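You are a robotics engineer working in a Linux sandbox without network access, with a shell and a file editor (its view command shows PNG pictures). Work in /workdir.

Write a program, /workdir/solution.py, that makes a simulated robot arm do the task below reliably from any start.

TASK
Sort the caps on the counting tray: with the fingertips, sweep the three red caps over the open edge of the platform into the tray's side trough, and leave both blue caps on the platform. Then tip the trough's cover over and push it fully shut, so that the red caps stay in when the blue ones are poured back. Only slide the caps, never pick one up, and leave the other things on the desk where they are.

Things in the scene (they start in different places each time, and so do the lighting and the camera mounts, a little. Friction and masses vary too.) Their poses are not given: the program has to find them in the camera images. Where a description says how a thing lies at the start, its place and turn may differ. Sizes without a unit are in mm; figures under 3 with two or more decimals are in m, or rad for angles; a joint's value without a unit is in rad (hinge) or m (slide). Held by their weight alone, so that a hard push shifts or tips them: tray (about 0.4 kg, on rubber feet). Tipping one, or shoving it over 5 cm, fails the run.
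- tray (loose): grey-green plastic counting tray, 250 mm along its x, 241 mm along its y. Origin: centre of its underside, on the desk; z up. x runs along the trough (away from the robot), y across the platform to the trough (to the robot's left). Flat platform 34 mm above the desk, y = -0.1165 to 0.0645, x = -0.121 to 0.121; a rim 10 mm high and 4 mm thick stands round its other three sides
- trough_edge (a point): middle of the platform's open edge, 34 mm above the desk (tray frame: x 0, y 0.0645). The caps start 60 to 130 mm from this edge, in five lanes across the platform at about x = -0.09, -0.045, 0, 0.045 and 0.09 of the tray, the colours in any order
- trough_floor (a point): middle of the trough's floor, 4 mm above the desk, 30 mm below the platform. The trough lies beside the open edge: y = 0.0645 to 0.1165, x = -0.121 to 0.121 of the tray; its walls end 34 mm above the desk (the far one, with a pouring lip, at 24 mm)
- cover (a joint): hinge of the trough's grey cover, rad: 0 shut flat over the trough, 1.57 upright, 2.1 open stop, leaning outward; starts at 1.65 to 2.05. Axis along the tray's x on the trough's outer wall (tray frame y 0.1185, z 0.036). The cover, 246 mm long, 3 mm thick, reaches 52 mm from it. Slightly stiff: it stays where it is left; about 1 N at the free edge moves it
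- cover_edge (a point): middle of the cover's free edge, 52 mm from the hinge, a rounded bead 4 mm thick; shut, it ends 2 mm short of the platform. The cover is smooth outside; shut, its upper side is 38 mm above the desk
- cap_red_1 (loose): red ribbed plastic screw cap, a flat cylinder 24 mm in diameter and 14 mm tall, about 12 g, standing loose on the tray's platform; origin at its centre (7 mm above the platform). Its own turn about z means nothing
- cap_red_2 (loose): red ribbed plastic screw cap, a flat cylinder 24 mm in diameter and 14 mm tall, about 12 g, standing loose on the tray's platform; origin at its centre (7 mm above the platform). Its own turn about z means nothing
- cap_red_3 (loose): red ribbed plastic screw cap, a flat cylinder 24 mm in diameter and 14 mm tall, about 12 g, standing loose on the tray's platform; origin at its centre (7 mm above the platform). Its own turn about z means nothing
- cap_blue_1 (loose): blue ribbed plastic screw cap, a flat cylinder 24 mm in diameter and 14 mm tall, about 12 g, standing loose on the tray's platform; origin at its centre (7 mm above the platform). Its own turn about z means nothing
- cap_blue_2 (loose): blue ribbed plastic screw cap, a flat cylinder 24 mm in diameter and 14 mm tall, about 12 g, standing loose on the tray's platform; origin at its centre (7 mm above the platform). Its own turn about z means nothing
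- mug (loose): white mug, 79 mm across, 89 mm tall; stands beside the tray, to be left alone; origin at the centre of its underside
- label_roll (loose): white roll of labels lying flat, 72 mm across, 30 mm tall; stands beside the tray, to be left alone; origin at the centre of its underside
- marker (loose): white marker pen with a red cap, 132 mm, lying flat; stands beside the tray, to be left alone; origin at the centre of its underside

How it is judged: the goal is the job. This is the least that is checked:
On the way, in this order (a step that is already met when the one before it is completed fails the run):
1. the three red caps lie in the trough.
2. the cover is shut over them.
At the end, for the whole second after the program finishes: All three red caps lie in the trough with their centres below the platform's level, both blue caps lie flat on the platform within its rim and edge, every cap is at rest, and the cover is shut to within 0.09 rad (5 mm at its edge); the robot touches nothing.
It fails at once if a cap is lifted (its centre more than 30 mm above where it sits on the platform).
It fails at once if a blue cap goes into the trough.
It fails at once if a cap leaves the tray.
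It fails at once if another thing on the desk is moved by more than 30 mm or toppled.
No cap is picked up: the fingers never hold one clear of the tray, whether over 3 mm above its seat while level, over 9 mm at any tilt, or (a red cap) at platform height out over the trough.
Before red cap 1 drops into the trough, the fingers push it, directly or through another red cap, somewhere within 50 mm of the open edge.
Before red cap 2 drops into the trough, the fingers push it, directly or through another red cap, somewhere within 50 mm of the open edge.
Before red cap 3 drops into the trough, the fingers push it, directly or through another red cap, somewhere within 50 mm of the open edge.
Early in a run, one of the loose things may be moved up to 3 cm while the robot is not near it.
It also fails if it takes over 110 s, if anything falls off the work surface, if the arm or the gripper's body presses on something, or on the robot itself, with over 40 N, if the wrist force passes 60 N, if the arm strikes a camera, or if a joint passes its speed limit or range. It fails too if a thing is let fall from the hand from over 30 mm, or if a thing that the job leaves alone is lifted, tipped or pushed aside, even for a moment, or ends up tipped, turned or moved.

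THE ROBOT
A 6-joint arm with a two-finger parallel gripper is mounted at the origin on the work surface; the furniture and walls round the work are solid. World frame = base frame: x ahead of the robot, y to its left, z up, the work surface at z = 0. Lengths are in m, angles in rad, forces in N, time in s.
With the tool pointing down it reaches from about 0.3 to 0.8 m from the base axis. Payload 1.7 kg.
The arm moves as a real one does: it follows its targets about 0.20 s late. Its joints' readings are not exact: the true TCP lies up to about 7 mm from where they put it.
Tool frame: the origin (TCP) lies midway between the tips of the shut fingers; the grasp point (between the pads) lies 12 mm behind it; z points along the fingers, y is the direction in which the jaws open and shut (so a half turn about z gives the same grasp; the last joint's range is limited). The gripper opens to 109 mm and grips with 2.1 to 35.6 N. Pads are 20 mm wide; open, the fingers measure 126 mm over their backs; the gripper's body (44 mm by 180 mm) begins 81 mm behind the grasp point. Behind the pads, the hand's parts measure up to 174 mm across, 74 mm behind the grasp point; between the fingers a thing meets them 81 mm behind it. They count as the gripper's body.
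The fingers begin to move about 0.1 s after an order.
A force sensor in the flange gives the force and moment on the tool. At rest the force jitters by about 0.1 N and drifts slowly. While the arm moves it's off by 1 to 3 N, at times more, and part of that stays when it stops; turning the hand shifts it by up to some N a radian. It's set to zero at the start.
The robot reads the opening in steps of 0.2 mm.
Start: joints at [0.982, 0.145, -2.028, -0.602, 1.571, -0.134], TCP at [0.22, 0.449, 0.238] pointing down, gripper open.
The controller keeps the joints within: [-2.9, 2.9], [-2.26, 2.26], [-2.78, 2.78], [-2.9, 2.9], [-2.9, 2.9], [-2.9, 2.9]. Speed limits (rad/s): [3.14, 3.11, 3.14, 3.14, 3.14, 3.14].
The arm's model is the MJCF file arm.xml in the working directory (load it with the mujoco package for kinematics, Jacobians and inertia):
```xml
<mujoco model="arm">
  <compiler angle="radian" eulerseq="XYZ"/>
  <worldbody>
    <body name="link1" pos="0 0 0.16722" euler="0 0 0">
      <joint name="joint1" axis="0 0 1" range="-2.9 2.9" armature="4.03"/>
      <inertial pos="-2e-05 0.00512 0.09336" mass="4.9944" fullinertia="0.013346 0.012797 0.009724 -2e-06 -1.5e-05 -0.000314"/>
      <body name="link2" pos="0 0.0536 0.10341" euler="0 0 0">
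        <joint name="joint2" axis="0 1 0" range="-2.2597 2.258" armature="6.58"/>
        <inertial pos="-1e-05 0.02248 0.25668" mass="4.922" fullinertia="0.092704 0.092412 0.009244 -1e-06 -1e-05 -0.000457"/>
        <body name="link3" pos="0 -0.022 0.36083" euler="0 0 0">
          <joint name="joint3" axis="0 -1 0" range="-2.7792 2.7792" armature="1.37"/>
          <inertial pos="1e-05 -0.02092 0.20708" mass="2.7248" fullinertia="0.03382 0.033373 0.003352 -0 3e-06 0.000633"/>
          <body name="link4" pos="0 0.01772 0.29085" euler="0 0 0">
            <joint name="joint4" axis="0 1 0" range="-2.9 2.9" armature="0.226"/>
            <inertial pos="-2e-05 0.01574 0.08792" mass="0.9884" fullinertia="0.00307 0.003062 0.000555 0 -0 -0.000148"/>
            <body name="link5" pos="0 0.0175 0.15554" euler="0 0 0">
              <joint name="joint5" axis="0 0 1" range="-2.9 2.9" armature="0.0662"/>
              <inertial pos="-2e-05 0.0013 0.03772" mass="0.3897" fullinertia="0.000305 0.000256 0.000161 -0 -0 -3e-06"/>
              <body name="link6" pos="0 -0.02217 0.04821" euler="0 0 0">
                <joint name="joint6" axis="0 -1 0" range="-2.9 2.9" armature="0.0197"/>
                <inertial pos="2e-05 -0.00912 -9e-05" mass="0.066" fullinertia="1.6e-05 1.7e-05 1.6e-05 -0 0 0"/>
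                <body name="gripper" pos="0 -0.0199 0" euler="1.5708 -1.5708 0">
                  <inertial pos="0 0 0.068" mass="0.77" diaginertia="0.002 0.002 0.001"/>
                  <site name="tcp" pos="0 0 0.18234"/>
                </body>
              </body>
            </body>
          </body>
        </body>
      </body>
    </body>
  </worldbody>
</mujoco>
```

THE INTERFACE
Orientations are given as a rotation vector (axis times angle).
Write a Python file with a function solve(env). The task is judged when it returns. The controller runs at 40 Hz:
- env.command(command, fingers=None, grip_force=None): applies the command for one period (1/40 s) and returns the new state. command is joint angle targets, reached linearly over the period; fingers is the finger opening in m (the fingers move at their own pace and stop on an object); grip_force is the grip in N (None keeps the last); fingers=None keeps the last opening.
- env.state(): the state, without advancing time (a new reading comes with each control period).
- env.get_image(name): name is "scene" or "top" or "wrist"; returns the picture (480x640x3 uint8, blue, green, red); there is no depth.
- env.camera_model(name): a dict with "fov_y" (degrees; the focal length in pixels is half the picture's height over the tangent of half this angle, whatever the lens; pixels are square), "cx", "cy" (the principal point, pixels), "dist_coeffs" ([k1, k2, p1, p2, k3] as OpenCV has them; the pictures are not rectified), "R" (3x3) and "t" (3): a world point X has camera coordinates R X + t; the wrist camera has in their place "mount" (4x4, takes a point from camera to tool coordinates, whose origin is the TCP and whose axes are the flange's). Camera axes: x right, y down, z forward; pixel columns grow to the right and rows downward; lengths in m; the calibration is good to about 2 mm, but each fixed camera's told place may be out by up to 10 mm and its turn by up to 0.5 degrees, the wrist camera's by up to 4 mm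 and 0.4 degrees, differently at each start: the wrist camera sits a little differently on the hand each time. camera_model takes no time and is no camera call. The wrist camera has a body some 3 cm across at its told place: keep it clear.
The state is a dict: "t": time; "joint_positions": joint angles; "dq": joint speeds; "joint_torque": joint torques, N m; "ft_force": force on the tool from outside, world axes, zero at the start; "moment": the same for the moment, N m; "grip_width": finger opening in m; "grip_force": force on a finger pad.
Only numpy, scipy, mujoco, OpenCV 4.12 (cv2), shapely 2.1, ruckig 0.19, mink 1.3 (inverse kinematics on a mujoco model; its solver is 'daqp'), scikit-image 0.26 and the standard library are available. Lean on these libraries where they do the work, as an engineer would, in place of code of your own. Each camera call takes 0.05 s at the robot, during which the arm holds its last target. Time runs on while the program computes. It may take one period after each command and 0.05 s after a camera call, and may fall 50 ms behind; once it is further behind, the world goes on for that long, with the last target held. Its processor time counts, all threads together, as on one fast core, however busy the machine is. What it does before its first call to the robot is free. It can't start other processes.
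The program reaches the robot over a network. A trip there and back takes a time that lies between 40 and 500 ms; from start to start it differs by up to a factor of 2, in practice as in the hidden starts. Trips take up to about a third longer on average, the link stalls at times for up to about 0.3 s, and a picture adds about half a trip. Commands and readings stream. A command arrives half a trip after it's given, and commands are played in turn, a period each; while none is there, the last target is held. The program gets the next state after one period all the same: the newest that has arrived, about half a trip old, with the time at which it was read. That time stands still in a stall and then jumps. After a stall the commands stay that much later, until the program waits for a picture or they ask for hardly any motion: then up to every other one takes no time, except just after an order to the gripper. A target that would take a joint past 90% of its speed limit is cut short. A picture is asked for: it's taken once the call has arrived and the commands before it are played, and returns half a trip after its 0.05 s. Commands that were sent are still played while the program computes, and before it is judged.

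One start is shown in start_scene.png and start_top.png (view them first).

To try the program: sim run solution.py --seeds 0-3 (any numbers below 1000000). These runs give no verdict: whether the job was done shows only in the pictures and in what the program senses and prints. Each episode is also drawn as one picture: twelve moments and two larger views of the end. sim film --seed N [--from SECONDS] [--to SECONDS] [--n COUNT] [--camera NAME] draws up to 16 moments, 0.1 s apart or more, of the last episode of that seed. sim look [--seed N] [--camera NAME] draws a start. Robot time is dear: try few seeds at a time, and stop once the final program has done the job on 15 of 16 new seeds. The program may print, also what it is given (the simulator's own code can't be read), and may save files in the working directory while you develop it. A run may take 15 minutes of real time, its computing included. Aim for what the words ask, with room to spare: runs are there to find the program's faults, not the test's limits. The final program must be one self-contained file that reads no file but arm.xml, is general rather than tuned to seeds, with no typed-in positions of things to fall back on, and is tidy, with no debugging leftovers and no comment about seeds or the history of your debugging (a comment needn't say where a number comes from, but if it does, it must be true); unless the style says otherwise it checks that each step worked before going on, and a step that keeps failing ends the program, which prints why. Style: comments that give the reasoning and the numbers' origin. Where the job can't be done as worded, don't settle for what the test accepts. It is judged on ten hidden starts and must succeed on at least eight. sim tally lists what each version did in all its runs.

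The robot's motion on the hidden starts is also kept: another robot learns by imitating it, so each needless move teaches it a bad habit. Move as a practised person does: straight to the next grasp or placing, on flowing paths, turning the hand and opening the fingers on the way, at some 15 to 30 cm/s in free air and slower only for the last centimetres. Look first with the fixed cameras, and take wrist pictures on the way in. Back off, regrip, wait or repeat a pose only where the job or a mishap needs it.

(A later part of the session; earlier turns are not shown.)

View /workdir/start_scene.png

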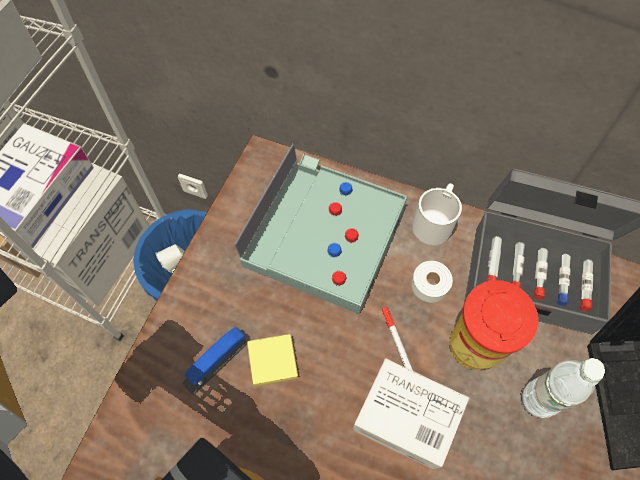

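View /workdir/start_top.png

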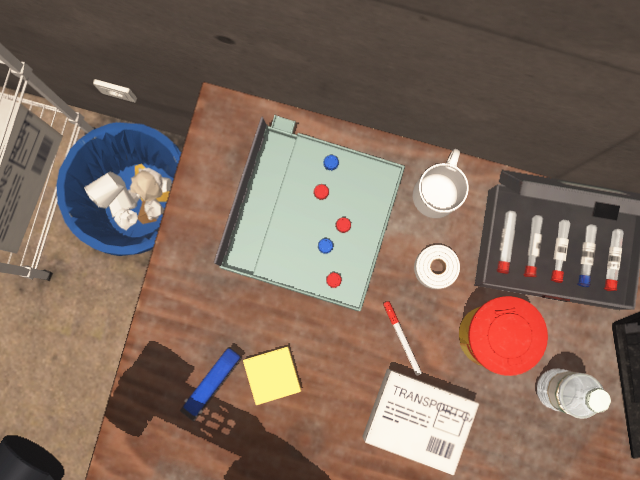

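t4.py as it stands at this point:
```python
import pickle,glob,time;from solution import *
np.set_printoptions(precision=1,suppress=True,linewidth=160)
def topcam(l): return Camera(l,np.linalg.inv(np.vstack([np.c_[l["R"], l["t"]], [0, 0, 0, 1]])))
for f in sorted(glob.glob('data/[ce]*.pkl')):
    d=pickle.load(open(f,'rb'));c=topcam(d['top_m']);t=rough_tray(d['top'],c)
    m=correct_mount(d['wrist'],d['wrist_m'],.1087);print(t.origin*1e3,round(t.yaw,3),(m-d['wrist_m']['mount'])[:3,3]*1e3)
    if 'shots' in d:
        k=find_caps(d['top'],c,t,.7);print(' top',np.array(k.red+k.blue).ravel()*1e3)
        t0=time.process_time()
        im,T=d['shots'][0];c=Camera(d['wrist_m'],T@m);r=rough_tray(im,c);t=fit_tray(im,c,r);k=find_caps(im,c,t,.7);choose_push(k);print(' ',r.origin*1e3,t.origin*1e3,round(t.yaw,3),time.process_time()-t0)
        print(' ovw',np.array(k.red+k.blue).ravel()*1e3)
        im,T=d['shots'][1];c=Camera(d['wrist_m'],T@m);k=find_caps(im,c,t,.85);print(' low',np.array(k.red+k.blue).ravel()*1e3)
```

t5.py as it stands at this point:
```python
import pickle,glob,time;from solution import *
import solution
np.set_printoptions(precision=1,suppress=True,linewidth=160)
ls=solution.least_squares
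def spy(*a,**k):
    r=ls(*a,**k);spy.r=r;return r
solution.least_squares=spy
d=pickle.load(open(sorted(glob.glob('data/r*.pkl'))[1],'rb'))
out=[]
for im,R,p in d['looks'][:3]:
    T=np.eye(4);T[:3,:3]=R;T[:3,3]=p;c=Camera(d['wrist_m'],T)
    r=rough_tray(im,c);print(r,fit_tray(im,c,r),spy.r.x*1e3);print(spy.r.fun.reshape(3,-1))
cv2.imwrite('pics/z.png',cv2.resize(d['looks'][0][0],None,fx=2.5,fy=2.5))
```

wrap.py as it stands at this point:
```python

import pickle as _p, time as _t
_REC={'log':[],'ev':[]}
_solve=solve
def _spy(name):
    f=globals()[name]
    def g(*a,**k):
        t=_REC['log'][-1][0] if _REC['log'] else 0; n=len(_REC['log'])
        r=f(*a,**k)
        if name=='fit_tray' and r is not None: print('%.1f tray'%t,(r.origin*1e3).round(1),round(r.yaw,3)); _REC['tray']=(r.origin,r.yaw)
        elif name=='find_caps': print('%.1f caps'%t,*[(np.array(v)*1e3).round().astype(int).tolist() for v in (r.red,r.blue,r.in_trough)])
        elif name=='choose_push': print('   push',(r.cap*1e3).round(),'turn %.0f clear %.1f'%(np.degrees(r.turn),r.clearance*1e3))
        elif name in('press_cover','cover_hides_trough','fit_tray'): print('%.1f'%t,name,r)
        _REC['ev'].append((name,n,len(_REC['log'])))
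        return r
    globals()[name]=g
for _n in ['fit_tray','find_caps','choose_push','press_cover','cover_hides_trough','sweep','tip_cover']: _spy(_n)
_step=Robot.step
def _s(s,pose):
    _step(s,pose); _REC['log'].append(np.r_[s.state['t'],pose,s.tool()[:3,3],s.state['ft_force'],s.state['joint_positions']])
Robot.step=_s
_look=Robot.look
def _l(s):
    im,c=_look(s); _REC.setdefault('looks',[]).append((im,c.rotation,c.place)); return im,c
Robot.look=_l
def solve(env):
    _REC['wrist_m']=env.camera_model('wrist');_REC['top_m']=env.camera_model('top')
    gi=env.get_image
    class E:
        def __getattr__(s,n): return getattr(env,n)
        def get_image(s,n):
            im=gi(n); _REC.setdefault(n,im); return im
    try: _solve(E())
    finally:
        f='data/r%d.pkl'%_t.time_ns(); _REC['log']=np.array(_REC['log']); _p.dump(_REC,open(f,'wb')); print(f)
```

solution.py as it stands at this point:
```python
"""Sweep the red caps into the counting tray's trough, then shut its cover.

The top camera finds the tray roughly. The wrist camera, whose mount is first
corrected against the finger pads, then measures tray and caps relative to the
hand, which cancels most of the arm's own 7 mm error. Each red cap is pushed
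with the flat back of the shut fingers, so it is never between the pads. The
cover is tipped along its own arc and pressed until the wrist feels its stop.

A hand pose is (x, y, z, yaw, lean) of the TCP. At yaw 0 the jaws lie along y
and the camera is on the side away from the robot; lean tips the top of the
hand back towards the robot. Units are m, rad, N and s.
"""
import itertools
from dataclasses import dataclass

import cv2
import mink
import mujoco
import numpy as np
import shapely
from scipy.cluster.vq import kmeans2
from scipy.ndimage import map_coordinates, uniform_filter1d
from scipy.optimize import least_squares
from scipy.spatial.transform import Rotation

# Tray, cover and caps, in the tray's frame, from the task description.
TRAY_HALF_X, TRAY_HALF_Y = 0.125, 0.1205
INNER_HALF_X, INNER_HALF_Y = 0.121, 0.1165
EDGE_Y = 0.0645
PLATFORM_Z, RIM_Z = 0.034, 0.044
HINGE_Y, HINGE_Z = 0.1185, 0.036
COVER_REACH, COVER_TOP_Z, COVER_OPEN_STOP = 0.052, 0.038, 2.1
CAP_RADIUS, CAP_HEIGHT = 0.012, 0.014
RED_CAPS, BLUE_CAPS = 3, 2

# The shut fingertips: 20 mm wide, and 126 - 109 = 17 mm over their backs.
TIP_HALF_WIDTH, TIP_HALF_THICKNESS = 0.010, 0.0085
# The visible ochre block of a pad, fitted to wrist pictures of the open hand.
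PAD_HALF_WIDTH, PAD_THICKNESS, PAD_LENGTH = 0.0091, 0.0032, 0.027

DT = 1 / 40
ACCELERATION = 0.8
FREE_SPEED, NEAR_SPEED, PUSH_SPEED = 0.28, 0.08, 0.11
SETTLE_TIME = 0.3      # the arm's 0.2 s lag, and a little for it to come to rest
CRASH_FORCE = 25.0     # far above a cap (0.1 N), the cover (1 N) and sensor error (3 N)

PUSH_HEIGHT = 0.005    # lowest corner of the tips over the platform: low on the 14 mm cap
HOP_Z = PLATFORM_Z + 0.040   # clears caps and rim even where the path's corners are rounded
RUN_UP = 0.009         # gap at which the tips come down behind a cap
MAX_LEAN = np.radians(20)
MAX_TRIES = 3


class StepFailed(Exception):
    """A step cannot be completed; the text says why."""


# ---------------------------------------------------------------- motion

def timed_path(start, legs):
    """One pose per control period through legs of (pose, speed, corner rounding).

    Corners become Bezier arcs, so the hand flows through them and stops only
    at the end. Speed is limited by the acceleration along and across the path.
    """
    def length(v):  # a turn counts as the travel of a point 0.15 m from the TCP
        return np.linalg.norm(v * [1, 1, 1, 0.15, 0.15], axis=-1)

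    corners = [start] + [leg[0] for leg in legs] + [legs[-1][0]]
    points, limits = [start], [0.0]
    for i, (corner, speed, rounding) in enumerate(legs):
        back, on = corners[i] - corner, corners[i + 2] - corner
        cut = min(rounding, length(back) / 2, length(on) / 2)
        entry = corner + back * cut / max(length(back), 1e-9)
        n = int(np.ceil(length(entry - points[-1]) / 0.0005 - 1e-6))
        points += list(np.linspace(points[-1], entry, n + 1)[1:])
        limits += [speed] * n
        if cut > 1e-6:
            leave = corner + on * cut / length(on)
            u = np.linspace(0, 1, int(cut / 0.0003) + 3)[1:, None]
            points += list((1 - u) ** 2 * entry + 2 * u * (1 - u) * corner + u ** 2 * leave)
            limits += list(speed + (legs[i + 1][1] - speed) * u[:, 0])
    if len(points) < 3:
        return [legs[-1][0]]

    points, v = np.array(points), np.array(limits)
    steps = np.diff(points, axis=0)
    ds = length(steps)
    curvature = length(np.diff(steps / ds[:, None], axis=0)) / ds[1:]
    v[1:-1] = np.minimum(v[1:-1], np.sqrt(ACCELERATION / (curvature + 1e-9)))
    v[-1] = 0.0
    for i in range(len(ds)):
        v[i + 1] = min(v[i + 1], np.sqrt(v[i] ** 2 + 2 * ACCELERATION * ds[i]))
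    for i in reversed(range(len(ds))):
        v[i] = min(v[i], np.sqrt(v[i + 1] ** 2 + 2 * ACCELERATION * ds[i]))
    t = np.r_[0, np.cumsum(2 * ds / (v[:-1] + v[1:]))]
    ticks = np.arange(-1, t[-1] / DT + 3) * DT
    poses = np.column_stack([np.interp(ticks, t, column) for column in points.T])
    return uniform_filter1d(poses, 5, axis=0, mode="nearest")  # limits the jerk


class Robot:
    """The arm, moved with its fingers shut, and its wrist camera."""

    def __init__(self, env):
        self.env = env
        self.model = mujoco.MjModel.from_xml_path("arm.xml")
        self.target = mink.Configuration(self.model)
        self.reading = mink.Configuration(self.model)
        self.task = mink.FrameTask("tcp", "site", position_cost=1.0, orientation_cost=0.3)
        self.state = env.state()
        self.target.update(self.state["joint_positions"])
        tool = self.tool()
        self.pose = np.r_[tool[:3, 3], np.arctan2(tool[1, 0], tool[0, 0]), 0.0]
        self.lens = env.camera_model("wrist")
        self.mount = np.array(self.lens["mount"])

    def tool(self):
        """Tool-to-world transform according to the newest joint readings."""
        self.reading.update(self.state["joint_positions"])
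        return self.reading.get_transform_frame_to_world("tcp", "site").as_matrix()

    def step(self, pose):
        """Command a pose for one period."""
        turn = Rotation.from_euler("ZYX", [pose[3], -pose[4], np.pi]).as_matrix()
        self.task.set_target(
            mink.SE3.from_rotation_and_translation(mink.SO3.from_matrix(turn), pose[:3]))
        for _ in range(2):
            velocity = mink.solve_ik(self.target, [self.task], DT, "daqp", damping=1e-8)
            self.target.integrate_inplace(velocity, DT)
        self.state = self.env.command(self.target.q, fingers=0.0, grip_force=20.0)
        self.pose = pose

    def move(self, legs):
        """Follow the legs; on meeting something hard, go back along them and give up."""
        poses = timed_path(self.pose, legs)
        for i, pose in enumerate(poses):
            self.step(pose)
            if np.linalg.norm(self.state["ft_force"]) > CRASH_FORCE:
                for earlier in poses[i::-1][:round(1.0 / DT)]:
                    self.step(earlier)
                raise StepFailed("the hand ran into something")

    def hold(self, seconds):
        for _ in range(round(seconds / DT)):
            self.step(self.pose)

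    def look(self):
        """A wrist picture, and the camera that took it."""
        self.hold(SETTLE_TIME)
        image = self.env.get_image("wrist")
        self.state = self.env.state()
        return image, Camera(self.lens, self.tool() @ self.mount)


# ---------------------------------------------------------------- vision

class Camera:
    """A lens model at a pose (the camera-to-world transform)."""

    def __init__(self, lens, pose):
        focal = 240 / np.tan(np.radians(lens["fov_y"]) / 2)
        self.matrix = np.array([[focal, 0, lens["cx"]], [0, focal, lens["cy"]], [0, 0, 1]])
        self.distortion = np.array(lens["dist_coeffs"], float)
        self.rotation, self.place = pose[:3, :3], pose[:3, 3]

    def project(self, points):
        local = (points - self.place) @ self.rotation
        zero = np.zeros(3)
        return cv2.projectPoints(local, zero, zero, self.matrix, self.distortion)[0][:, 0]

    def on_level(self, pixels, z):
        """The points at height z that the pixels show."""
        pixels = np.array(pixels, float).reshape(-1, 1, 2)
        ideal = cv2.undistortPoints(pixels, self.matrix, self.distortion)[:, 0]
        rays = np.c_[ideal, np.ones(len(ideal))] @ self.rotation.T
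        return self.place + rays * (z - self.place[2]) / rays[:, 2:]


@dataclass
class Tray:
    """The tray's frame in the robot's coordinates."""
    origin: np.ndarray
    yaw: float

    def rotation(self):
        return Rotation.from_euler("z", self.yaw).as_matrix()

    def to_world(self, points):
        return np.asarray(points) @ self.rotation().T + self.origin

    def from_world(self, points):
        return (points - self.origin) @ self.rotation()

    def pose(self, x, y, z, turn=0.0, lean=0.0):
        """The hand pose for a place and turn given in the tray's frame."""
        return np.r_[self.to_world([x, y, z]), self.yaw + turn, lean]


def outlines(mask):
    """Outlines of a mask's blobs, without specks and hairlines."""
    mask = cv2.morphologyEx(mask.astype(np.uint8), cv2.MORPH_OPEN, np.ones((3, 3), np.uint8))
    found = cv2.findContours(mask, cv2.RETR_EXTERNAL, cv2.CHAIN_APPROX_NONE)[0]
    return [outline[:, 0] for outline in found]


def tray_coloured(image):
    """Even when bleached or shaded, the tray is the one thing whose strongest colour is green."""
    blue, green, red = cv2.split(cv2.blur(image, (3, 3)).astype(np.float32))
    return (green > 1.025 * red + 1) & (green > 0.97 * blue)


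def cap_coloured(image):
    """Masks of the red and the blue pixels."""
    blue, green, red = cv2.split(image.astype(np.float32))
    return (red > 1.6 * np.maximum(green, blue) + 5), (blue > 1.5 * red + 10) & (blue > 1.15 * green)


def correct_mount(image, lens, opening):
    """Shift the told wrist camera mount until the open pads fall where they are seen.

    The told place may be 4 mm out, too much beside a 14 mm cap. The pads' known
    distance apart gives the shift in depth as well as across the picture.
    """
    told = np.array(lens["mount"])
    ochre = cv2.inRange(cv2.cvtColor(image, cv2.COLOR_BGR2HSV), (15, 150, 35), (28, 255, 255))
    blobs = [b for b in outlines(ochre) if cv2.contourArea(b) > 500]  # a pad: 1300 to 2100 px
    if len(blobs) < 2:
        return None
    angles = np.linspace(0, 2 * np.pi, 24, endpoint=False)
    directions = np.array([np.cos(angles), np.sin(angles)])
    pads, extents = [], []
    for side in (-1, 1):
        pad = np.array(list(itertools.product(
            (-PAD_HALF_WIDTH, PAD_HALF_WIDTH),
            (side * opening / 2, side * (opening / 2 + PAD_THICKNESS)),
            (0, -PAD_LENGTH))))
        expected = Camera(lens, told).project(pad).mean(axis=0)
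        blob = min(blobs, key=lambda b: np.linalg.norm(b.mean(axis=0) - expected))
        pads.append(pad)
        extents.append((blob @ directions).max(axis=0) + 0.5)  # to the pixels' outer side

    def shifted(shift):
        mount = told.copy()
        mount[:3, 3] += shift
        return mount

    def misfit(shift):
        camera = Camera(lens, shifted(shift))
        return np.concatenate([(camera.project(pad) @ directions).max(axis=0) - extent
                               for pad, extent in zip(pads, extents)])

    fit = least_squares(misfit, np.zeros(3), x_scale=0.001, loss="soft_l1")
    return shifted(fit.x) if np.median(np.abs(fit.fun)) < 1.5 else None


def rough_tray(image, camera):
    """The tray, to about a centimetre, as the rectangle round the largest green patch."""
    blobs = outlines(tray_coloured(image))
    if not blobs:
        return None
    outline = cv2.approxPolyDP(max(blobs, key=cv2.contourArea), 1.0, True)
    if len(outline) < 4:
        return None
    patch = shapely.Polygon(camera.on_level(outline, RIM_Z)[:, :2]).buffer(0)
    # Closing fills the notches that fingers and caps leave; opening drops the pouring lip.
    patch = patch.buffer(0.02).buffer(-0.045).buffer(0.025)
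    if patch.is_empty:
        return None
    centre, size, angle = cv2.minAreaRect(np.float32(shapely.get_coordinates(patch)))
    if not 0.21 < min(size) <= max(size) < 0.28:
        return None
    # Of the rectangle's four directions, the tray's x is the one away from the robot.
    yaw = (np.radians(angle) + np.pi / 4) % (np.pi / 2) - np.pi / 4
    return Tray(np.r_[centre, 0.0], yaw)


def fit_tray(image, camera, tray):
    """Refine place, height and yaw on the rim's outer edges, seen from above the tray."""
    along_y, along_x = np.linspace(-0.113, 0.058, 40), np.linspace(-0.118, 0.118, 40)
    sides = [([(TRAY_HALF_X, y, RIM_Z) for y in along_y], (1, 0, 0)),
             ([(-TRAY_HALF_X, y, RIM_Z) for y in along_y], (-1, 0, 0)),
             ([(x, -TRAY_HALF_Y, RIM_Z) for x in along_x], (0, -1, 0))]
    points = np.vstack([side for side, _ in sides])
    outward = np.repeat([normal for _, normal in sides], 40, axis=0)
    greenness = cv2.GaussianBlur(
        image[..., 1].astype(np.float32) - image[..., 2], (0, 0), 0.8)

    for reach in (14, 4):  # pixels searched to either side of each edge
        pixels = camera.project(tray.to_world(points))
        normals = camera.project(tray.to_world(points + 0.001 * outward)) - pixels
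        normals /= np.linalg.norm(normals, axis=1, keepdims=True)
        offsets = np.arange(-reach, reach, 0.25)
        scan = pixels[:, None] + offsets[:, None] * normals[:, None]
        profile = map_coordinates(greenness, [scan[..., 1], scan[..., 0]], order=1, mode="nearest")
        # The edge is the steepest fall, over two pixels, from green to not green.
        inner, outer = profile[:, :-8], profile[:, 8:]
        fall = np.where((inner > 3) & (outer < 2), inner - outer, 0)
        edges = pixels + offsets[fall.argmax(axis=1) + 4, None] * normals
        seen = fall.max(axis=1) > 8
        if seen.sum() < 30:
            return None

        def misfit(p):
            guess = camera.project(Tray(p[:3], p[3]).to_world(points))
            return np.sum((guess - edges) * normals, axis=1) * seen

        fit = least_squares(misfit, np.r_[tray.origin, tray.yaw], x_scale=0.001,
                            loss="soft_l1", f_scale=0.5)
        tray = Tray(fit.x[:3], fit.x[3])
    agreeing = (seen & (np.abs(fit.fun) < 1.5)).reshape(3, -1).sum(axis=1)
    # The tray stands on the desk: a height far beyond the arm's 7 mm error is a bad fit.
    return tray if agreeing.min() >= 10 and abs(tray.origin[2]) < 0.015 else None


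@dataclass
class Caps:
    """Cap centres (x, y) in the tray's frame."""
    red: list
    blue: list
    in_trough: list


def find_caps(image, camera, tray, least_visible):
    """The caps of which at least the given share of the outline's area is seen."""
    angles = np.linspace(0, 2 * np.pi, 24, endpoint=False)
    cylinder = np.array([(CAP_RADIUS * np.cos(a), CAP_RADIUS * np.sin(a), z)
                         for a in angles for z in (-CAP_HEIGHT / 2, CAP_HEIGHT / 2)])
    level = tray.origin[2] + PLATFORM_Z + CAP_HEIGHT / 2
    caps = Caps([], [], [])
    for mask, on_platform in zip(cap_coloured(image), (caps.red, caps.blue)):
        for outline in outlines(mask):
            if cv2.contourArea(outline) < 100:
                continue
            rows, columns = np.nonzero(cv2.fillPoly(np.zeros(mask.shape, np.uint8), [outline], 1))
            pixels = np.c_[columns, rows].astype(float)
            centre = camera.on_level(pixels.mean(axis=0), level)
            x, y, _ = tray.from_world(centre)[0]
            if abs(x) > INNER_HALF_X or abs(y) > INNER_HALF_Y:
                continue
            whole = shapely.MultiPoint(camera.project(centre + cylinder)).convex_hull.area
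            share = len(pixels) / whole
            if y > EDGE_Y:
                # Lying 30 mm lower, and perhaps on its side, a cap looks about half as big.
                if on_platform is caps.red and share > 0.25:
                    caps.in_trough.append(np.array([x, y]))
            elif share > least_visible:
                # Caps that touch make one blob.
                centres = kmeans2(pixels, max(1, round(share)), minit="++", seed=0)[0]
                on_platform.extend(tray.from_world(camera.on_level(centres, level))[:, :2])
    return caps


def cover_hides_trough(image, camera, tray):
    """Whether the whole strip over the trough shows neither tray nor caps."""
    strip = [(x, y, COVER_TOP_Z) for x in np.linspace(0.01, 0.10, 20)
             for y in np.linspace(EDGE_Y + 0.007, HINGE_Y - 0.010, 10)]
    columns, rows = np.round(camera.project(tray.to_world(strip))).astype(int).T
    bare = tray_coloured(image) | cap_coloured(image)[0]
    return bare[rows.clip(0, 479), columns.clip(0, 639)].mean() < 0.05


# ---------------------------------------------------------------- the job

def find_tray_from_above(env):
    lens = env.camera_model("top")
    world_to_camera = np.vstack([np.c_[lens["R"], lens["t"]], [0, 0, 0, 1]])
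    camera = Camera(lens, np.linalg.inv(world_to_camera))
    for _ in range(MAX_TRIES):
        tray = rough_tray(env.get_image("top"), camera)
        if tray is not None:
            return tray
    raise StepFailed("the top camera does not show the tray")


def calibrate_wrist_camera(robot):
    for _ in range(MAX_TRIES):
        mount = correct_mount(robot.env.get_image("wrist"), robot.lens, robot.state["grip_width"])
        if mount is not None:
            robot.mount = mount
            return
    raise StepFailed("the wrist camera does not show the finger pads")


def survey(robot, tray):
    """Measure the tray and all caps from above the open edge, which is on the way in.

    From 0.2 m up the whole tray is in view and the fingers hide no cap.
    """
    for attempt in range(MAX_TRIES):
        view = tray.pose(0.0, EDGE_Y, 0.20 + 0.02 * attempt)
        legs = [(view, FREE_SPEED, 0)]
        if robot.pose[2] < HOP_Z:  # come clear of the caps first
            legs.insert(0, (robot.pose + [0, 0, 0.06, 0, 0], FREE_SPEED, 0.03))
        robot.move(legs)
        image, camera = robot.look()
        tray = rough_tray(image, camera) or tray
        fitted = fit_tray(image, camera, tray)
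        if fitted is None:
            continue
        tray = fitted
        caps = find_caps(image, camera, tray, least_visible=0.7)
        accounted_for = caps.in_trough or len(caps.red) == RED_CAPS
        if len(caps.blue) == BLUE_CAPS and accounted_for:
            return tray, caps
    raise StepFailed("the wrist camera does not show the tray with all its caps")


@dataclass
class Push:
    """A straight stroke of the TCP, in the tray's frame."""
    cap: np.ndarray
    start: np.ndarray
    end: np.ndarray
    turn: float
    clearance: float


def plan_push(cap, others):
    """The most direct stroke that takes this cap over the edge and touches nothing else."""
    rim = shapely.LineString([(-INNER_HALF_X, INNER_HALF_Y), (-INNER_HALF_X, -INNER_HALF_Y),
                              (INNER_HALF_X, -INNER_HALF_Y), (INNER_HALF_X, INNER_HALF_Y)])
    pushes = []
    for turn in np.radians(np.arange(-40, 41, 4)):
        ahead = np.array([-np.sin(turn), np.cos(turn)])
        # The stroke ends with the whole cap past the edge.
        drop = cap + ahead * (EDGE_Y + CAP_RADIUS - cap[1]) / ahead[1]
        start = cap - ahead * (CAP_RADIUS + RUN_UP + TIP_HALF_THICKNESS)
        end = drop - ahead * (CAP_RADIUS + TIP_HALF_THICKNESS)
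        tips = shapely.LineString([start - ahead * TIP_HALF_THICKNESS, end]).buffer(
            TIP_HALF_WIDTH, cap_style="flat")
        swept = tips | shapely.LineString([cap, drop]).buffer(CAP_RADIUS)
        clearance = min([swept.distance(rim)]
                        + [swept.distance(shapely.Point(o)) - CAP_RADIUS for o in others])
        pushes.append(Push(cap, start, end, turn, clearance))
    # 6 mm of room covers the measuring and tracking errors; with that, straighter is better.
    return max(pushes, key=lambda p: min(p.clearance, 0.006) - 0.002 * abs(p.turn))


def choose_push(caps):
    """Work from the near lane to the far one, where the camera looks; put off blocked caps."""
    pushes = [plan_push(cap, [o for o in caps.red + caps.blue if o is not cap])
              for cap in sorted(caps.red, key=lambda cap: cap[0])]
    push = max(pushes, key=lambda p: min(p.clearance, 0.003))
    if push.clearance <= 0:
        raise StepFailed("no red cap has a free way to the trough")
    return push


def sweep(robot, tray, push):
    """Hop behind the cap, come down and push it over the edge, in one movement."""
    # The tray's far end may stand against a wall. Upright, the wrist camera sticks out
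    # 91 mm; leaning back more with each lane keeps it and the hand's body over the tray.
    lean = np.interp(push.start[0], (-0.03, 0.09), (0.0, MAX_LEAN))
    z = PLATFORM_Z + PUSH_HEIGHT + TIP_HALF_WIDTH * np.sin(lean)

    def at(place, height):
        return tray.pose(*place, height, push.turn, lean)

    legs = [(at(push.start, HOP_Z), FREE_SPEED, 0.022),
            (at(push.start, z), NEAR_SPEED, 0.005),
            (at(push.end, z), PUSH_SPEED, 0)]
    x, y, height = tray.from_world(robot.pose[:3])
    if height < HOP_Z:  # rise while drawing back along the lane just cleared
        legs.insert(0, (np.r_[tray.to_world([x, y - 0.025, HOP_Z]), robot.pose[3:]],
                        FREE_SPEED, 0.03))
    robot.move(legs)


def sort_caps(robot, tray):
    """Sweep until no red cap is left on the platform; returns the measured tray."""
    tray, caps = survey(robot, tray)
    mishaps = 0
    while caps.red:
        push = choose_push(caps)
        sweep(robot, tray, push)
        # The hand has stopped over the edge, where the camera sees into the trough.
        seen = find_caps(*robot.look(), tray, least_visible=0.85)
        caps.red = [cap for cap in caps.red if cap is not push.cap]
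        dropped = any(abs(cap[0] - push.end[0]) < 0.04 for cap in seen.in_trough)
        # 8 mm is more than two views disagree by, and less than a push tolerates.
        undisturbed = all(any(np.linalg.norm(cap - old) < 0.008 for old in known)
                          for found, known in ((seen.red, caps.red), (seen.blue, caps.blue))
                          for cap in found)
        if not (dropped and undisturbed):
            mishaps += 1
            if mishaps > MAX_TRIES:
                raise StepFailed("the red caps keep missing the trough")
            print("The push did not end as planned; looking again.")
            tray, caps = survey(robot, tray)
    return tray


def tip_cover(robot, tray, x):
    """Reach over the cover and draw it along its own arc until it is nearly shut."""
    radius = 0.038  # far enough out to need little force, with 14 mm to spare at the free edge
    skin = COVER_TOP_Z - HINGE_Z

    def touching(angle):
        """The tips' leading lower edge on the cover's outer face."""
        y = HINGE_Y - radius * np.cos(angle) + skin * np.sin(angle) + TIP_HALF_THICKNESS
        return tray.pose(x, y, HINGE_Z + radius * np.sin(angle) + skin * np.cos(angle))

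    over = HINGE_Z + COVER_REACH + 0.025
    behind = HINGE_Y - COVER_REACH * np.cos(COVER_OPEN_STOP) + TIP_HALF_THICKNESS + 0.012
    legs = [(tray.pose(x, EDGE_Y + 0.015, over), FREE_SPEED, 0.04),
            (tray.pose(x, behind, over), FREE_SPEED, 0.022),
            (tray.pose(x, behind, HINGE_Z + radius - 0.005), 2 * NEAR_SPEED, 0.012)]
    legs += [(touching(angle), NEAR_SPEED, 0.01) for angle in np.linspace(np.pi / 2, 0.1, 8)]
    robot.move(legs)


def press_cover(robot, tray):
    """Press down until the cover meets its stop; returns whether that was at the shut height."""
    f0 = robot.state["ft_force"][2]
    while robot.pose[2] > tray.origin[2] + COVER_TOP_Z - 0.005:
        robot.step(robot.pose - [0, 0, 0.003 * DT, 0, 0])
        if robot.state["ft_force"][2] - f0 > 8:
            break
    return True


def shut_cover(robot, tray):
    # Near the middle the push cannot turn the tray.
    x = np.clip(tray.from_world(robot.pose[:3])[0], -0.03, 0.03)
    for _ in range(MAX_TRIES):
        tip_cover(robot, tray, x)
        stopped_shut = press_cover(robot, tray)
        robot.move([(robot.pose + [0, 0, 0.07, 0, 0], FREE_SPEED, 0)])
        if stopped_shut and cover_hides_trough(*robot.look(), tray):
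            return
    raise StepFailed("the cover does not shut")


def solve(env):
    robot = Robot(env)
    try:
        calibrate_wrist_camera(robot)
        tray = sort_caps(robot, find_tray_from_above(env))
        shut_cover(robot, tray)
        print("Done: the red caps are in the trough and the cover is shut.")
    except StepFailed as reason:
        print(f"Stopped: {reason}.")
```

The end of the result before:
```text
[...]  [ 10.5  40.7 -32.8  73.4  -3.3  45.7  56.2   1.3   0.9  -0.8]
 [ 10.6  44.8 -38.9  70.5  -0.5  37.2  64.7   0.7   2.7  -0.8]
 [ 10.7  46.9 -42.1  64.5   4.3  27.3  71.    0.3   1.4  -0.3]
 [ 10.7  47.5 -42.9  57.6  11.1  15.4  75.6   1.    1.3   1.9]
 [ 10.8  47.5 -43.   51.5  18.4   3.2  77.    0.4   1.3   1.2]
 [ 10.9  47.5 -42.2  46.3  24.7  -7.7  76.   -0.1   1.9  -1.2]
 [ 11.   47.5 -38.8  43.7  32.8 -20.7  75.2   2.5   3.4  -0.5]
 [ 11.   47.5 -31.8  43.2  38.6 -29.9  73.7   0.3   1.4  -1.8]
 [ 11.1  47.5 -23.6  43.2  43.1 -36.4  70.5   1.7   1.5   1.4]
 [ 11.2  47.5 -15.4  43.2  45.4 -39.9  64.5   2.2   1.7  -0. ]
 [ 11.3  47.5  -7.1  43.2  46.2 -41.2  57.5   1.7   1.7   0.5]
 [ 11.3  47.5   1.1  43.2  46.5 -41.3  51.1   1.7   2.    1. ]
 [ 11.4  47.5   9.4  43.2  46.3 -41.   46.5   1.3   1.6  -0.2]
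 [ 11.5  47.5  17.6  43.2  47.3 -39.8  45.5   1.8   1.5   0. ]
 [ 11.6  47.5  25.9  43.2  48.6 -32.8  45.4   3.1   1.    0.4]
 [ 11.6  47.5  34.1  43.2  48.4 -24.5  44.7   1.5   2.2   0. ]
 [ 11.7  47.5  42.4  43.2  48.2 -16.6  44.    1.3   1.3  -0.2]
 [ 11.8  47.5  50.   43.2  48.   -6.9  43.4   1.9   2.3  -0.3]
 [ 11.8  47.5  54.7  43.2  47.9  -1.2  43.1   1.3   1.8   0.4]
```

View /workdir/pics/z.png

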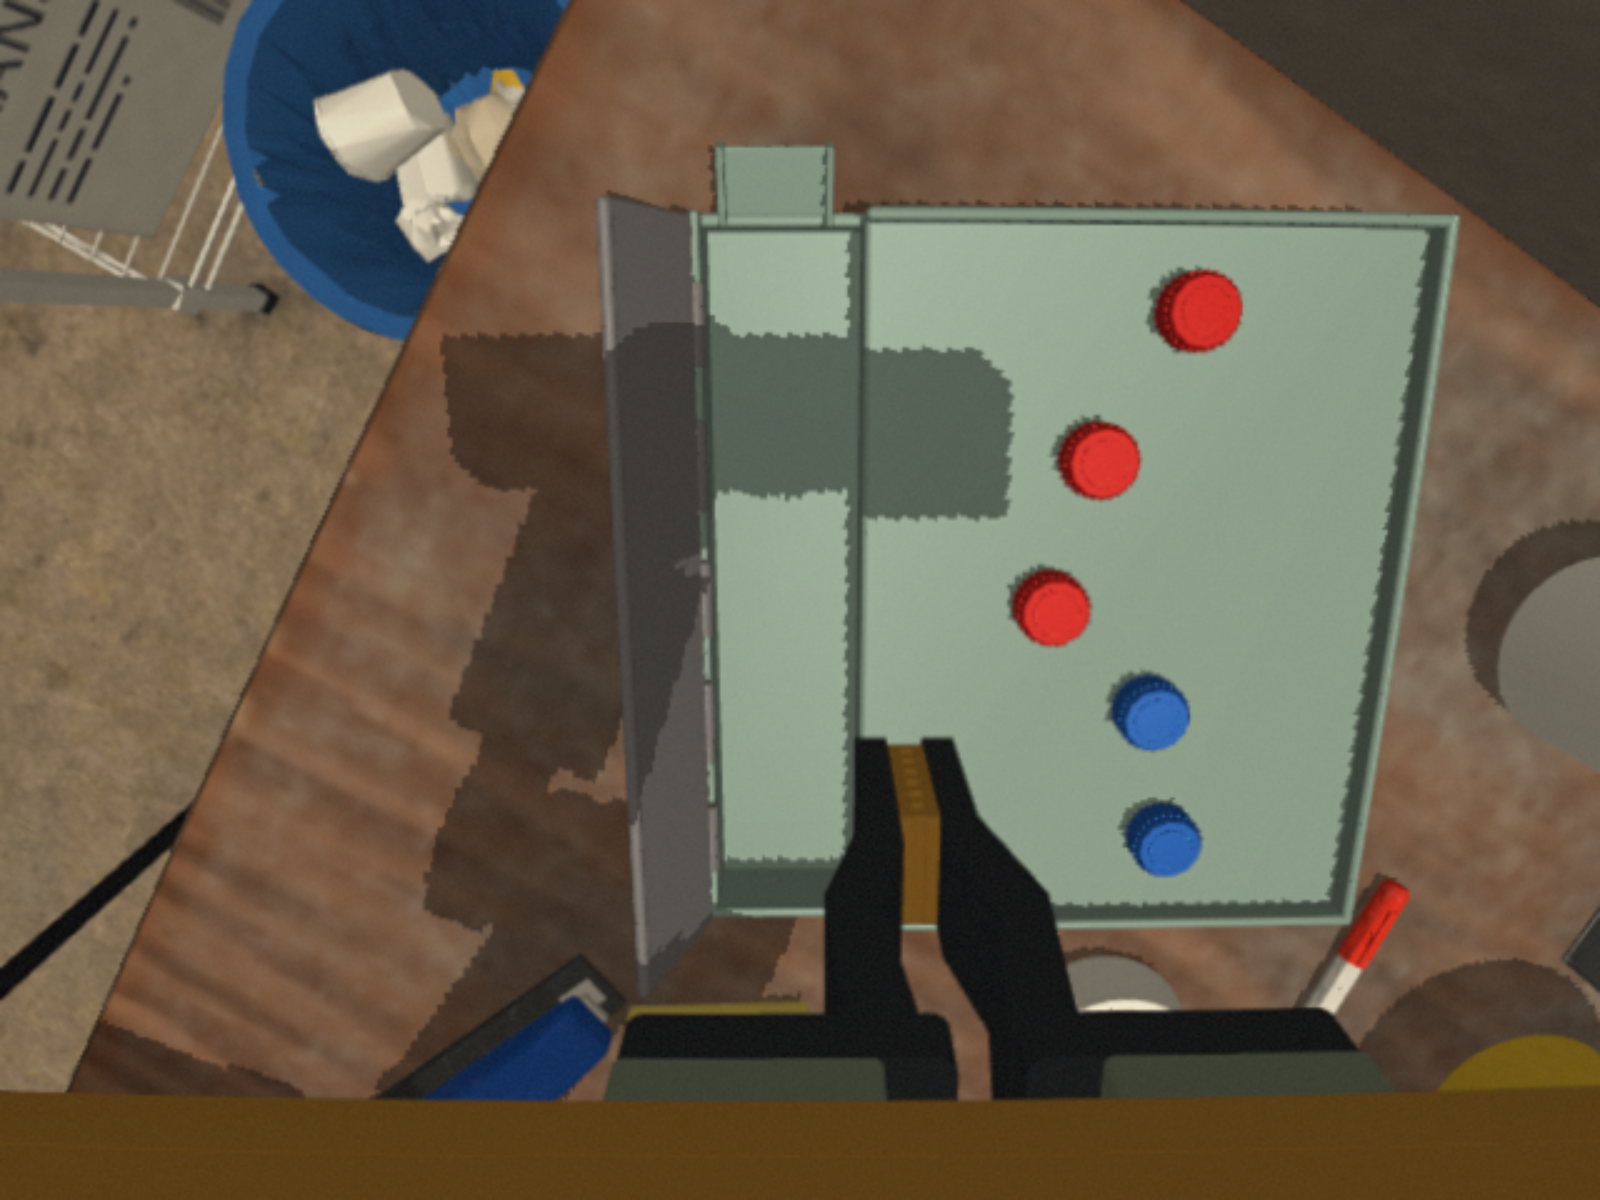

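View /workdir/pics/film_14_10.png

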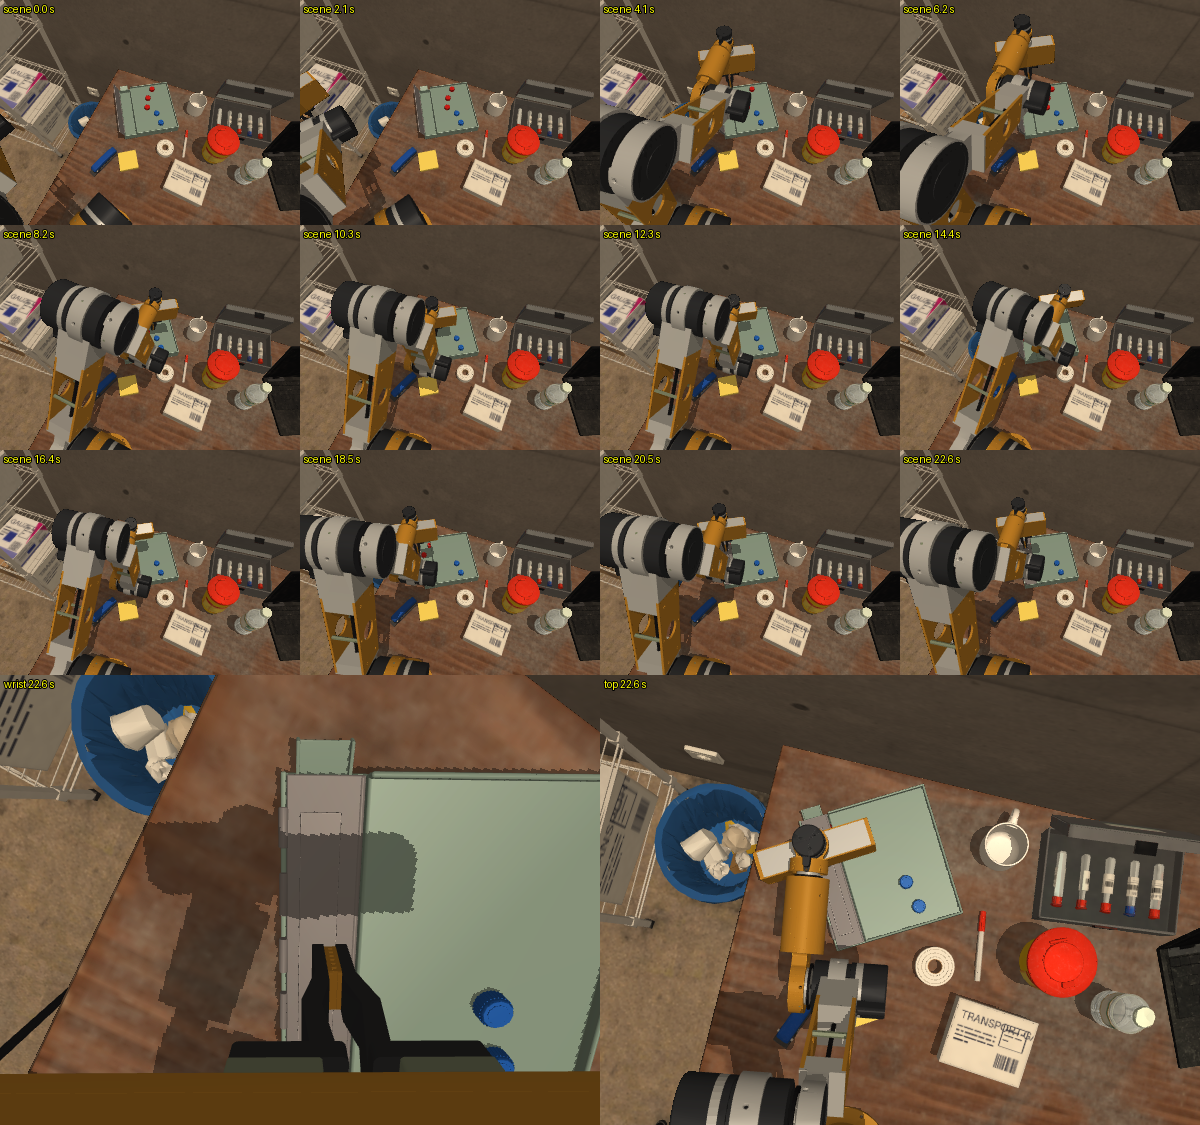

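```bash
cd /workdir; cat > ed.py <<'E'
s=open('solution.py').read()
def rep(a,b):
    global s
    assert s.count(a)==1,a
    s=s.replace(a,b)
def between(a,b,new):
    global s
    i=s.index(a);j=s.index(b,i);s=s[:i]+new+s[j:]
rep("""0.0091, 0.0032, 0.027
""","""0.0091, 0.0032, 0.027
# How far behind the TCP that block is taken to end: set so that the height at which the
# tips feel the shut cover agrees with the height at which the camera sees it.
PAD_SETBACK = 0.003
""")
rep("(0, -PAD_LENGTH))))","(-PAD_SETBACK, -PAD_SETBACK - PAD_LENGTH))))")
rep("""    # Closing fills the notches that fingers and caps leave; opening drops the pouring lip.
    patch = patch.buffer(0.02).buffer(-0.045).buffer(0.025)
""","""    # Closing fills the notches that fingers and caps leave; opening drops the pouring lip.
    patch = patch.buffer(0.015).buffer(-0.075).buffer(0.06)
""")
rep("for reach in (14, 4):","for reach in (24, 4):")
rep("""                # Lying 30 mm lower, and perhaps on its side, a cap looks about half as big.
                if on_platform is caps.red and share > 0.25:
                    caps.in_trough.append(np.array([x, y]))
""","""                # Lying 30 mm lower, and perhaps on its side, a cap looks a quarter smaller.
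                if on_platform is caps.red:
                    caps.in_trough += round(share / 0.75)
""")
rep('''    """Cap centres (x, y) in the tray's frame."""
    red: list
    blue: list
    in_trough: list''','''    """Centres (x, y) of the caps on the platform, and the count of red ones in the trough."""
    red: list
    blue: list
    in_trough: int''')
rep("Caps([], [], [])","Caps([], [], 0)")
between("def survey(","@dataclass\nclass Push",'''def survey(robot, tray, dropped=0):
    """Measure the tray and all caps from above the open edge, which is on the way in.

    From 0.2 m up the whole tray is in view. Should the fingers hide a cap, the
    next view is higher and nearer the robot, which moves them off the tray.
    """
    for attempt in range(MAX_TRIES):
        robot.move([(tray.pose(-0.015 * attempt, EDGE_Y, 0.20 + 0.03 * attempt), FREE_SPEED, 0)])
        image, camera = robot.look()
        tray = rough_tray(image, camera) or tray
        fitted = fit_tray(image, camera, tray)
        if fitted is None:
            continue
        tray = fitted
        caps = find_caps(image, camera, tray, least_visible=0.8)
        caps.in_trough = max(caps.in_trough, dropped)
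        if len(caps.blue) == BLUE_CAPS and len(caps.red) + caps.in_trough >= RED_CAPS:
            return tray, caps
    raise StepFailed("the wrist camera does not show the tray with all its caps")


''')
rep('''push it over the edge, in one movement."""''','''push it over the edge and rise, in one movement."""''')
between("    legs = [(at(push.start, HOP_Z)","def tip_cover",'''    robot.move([(at(push.start, HOP_Z), FREE_SPEED, 0.022),
                (at(push.start, z), NEAR_SPEED, 0.005),
                (at(push.end, z), PUSH_SPEED, 0.006),
                (at(push.end, CHECK_Z), FREE_SPEED, 0)])


def follow_caps(known, seen):
    """Update the known centres in place; False if a cap is seen where none should be."""
    for cap in seen:
        # 8 mm is more than two views disagree by, and far less than the caps' spacing.
        matches = [old for old in known if np.linalg.norm(cap - old) < 0.008]
        if not matches:
            return False
        matches[0][:] = cap
    return True


def sort_caps(robot, tray):
    """Sweep until no red cap is left on the platform; returns the measured tray."""
    tray, caps = survey(robot, tray)
    mishaps = 0
    while caps.red:
        push = choose_push(caps)
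        sweep(robot, tray, push)
        # Where the hand turns back, the camera sees into the trough and over the next lanes.
        seen = find_caps(*robot.look(), tray, least_visible=0.9)
        caps.red = [cap for cap in caps.red if cap is not push.cap]
        if seen.in_trough and follow_caps(caps.red, seen.red) and follow_caps(caps.blue, seen.blue):
            caps.in_trough += 1
            continue
        mishaps += 1
        if mishaps > MAX_TRIES:
            raise StepFailed("the caps keep ending up where they should not")
        print("The caps are not where they should be; looking again.")
        tray, caps = survey(robot, tray, caps.in_trough)
    return tray


''')
rep("RUN_UP = 0.009 ","CHECK_Z = PLATFORM_Z + 0.065  # from here the camera sees the trough and the farthest cap\nRUN_UP = 0.009 ")
rep("PUSH_HEIGHT = 0.005 ","PUSH_HEIGHT = 0.006 ")
rep("""    over = HINGE_Z + COVER_REACH + 0.025
""","""    over = HINGE_Z + COVER_REACH + 0.022
""")
rep("""    legs = [(tray.pose(x, EDGE_Y + 0.015, over), FREE_SPEED, 0.04),
            (tray.pose(x, behind, over), FREE_SPEED, 0.022),""","""    legs = [(tray.pose(x, HINGE_Y - 0.015, over), FREE_SPEED, 0.03),
            (tray.pose(x, behind, over), FREE_SPEED, 0.022),""")
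rep("np.linspace(np.pi / 2, 0.1, 8)","np.linspace(np.pi / 2, 0.06, 8)")
between("def press_cover","def solve",'''def press_cover(robot, tray, unloaded):
    """Press down until the cover meets its stop; returns whether that was at the shut height.

    The force is known up to a second late, so these last millimetres go at 4 mm/s.
    """
    shut = tray.origin[2] + COVER_TOP_Z
    felt = 0.0
    while robot.pose[2] > shut - 0.007:
        robot.step(robot.pose - [0, 0, 0.004 * DT, 0, 0])
        felt += 0.4 * (robot.state["ft_force"][2] - unloaded - felt)
        if felt > 5.0:  # above the hinge's 1.4 N plus the sensor's 3 N
            # Where the tips press, 3 mm is an angle of 0.08 rad.
            return robot.tool()[2, 3] < shut + 0.003
    return False


def shut_cover(robot, tray):
    # Near the middle the push cannot turn the tray.
    x = np.clip(tray.from_world(robot.pose[:3])[0], -0.03, 0.03)
    for _ in range(MAX_TRIES):
        unloaded = robot.state["ft_force"][2]
        tip_cover(robot, tray, x)
        stopped_shut = press_cover(robot, tray, unloaded)
        robot.move([(robot.pose + [0, 0, 0.07, 0, 0], FREE_SPEED, 0)])
        if cover_hides_trough(*robot.look(), tray) and stopped_shut:
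            return
        print("The cover is not shut.")
    raise StepFailed("the cover does not shut")


''')
open('solution.py','w').write(s)
E
python3 ed.py; python3 t4.py | grep -v top; python3 t5.py | grep Tray
python3 - <<'E'
s=open('/workdir/wrap.py').read()
s=s.replace("for v in (r.red,r.blue,r.in_trough)])","for v in (r.red,r.blue)],r.in_trough)")
s=s.replace("        _REC['ev']","        if name=='press_cover': print('   contact z %.1f'%((a[0].tool()[2,3]-a[1].origin[2])*1e3))\n        _REC['ev']")
open('/workdir/wrap.py','w').write(s)
E
cat solution.py wrap.py > dev.py; sim run dev.py --seeds 0-5
```

```text
[526.4 -67.5   0. ] 0.266 [ 2.7  2.8 -0.8]
[523.8 -77.8   0. ] -0.254 [ 3.9 -0.5 -1.6]
[521.4 -17.    0. ] 0.017 [0.9 0.  0. ]
[542.2 -18.4   0. ] -0.291 [ 3.  -1.  -0.2]
[524.5  -1.9   0. ] -0.258 [ 0.4  0.1 -4.6]
[551.2 -25.7   0. ] -0.127 [-1.7 -0.9 -2.8]
[535.2 -70.2   0. ] -0.083 [ 1.1 -1.1  1.6]
[522.1 -46.8   0. ] 0.017 [ 1.2  1.1 -0.5]
[519.7 -82.6   0. ] 0.274 [ 3.5  2.7 -3.4]
  [516.7 -82.2   0. ] [515.8 -80.9  -4. ] 0.278 0.05181887900000004
 ovw [ -2.   -0.5  48.1 -13.2  95.2 -41.5 -90.1 -47.4 -40.6 -38.1]
 low [ -1.8  -2.1  48.7 -14.8  96.1 -43.2 -90.7 -49.7 -40.7 -39.8]
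[542.5 -46.2   0. ] 0.024 [ 4.  -1.2 -2.3]
  [550.8 -43.2   0. ] [550.6 -42.   -3.8] 0.032 0.046552311999999985
 ovw [-88.7 -16.5   3.3  -2.6  88.1 -40.4 -48.5 -21.4  44.1 -54. ]
 low [-88.9 -17.1   4.1  -2.9  89.2 -40.9 -48.2 -21.9  45.  -54.7]
[540.3 -89.4   0. ] -0.245 [-0.1  0.5  1.1]
  [550.1 -81.4   0. ] [536.5 -93.1  -4.1] -0.232 0.04737718699999993
 ovw [-41.4 -28.3  -3.2 -52.5  48.2  -2.4  93.5 -17.8]
 low [-41.1 -29.7  -2.8 -54.1  49.1  -3.5  94.6 -19.1]
[575.3 -36.5   0. ] -0.142 [ 1.  -1.9  0.5]
  [562.  -39.7   0. ] [562.2 -39.   -3.9] -0.142 0.04238626100000009
 ovw [-41.3   3.9  -4.1 -34.6  45.4 -57.1  88.1 -10.7]
 low [-41.7   3.4  -4.3 -35.3  45.7 -58.1  88.5 -11.2]
Tray(origin=array([ 0.5, -0.1,  0. ]), yaw=np.float64(0.28025296362452656)) Tray(origin=array([ 0.5, -0.1, -0. ]), yaw=np.float64(0.2772087026775083)) [516.2 -81.1  -6.9 277.2]
Tray(origin=array([ 0.5, -0.1,  0. ]), yaw=np.float64(0.27855945948734506)) Tray(origin=array([ 0.5, -0.1, -0. ]), yaw=np.float64(0.27783622456788115)) [516.3 -80.   -6.7 277.8]
Tray(origin=array([ 0.5, -0.1,  0. ]), yaw=np.float64(0.2717516374375324)) Tray(origin=array([ 0.5, -0.1, -0. ]), yaw=np.float64(0.27786318646834535)) [516.2 -80.4  -6.7 277.9]
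seed 0: ran (28.59 s)
  peaks (forces smoothed over 0.04 s; joint_speed as a share of its limit): {'wrist_N': 26.65, 'joint_speed': 0.47}
  printed:
    4.0 tray [533.1 -13.5  -3.9] -0.284
    4.0 caps [[-44, 0], [49, -28], [86, -57]] [[-86, -2], [4, -63]] 0
       push [-44.  -0.] turn 0 clear 17.9
    7.6 caps [[50, -30], [86, -59]] [[-88, -3], [4, -65]] 1
       push [ 50. -30.] turn 0 clear 14.8
    11.5 caps [[85, -59]] [[2, -65]] 1
       push [ 85. -59.] turn 0 clear 19.8
    15.5 caps [] [] 2
    18.6 press_cover True
       contact z 38.2
    21.0 cover_hides_trough False
    The cover is not shut.
    23.9 press_cover True
       contact z 38.2
    Stopped: the hand ran into something.
    data/r1799214413420494862.pkl
seed 1: ran (22.87 s)
  peaks (forces smoothed over 0.04 s; joint_speed as a share of its limit): {'wrist_N': 35.56, 'joint_speed': 0.41}
  printed:
    3.7 tray [529.2 -75.4  -4.1] 0.275
    3.7 caps [[-45, -64], [-2, -11], [93, -47]] [[-93, -36]] 0
    5.0 tray [528.9 -74.7  -4.3] 0.275
    5.0 caps [[-45, -64], [-2, -11], [93, -47]] [[-93, -37], [42, -39]] 0
       push [-45. -64.] turn 0 clear 14.4
    9.3 caps [[-1, -12]] [[-93, -38]] 1
       push [ -1. -12.] turn 0 clear 20.6
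    12.6 caps [[94, -48]] [] 2
       push [ 94. -48.] turn 0 clear 15.0
    16.5 caps [] [] 1
    19.5 press_cover True
       contact z 39.1
    Stopped: the hand ran into something.
    data/r1799214410813634167.pkl
seed 2: ran (22.49 s)
  peaks (forces smoothed over 0.04 s; joint_speed as a share of its limit): {'wrist_N': 29.48, 'joint_speed': 0.47}
  printed:
    4.0 tray [512.  -77.   -3.1] -0.244
    4.0 caps [[-47, -20], [0, -19], [89, -30]] [[-89, -14], [50, -18]] 0
       push [-47. -20.] turn 0 clear 18.0
    7.8 caps [[-1, -20]] [[-90, -15], [50, -18]] 1
       push [ -1. -20.] turn 0 clear 27.0
    11.3 caps [[89, -30]] [[50, -18]] 2
       push [ 89. -30.] turn 0 clear 15.0
    15.1 caps [] [[49, -18]] 1
    18.2 press_cover True
       contact z 37.5
    Stopped: the hand ran into something.
    data/r1799214409256947744.pkl
seed 3: ran (22.35 s)
  peaks (forces smoothed over 0.04 s; joint_speed as a share of its limit): {'wrist_N': 20.41, 'joint_speed': 0.48}
  printed:
    3.6 tray [516.8  -3.9  -3.2] 0.018
    3.6 caps [[-45, -28], [44, -39], [89, -42]] [[-90, -52], [-4, -29]] 0
       push [-45. -28.] turn 0 clear 16.6
    7.5 caps [[45, -41]] [[-90, -54], [-4, -30]] 1
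       push [ 45. -41.] turn 0 clear 20.1
    11.2 caps [[89, -43]] [[-6, -30]] 1
       push [ 89. -43.] turn 0 clear 20.4
    15.0 caps [] [] 2
    18.0 press_cover True
       contact z 37.8
    20.3 cover_hides_trough True
    Done: the red caps are in the trough and the cover is shut.
    data/r1799214409088655623.pkl
seed 4: ran (21.22 s)
  peaks (forces smoothed over 0.04 s; joint_speed as a share of its limit): {'wrist_N': 19.61, 'joint_speed': 0.33}
  printed:
    3.6 tray [529.7   0.9  -3. ] -0.243
    3.6 caps [[-89, -39], [-41, -28], [0, -11]] [[50, -1], [93, 0]] 0
       push [-89. -39.] turn 0 clear 19.6
    7.5 caps [[-41, -29], [0, -11]] [] 1
       push [-41. -29.] turn 0 clear 17.2
    11.0 caps [[0, -12]] [[51, -2]] 2
       push [ -0. -12.] turn 0 clear 27.0
    14.3 caps [] [[50, -2], [93, -1]] 2
    17.0 press_cover True
       contact z 37.6
    19.3 cover_hides_trough True
    Done: the red caps are in the trough and the cover is shut.
    data/r1799214425990066482.pkl
seed 5: ran (21.83 s)
  peaks (forces smoothed over 0.04 s; joint_speed as a share of its limit): {'wrist_N': 22.52, 'joint_speed': 0.46}
  printed:
    3.8 tray [549.  -20.4  -3.5] -0.128
    3.8 caps [[-49, 4], [0, 3], [91, -47]] [[-95, -39], [44, -31]] 0
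       push [-49.   4.] turn 0 clear 23.9
    7.2 caps [[0, 2]] [[-96, -40], [45, -32]] 1
       push [-0.  2.] turn 0 clear 23.1
    10.4 caps [[91, -47]] [[44, -32]] 2
       push [ 91. -47.] turn 0 clear 18.1
    14.3 caps [] [] 1
    17.4 press_cover True
       contact z 37.7
    19.8 cover_hides_trough True
    Done: the red caps are in the trough and the cover is shut.
    data/r1799214426494578813.pkl
seed 0 drawn, picture: /workdir/pics/film_20_0.png
seed 1 drawn, picture: /workdir/pics/film_20_1.png
seed 2 drawn, picture: /workdir/pics/film_20_2.png
seed 3 drawn, picture: /workdir/pics/film_20_3.png
seed 4 drawn, picture: /workdir/pics/film_20_4.png
seed 5 drawn, picture: /workdir/pics/film_20_5.png
6 run
```

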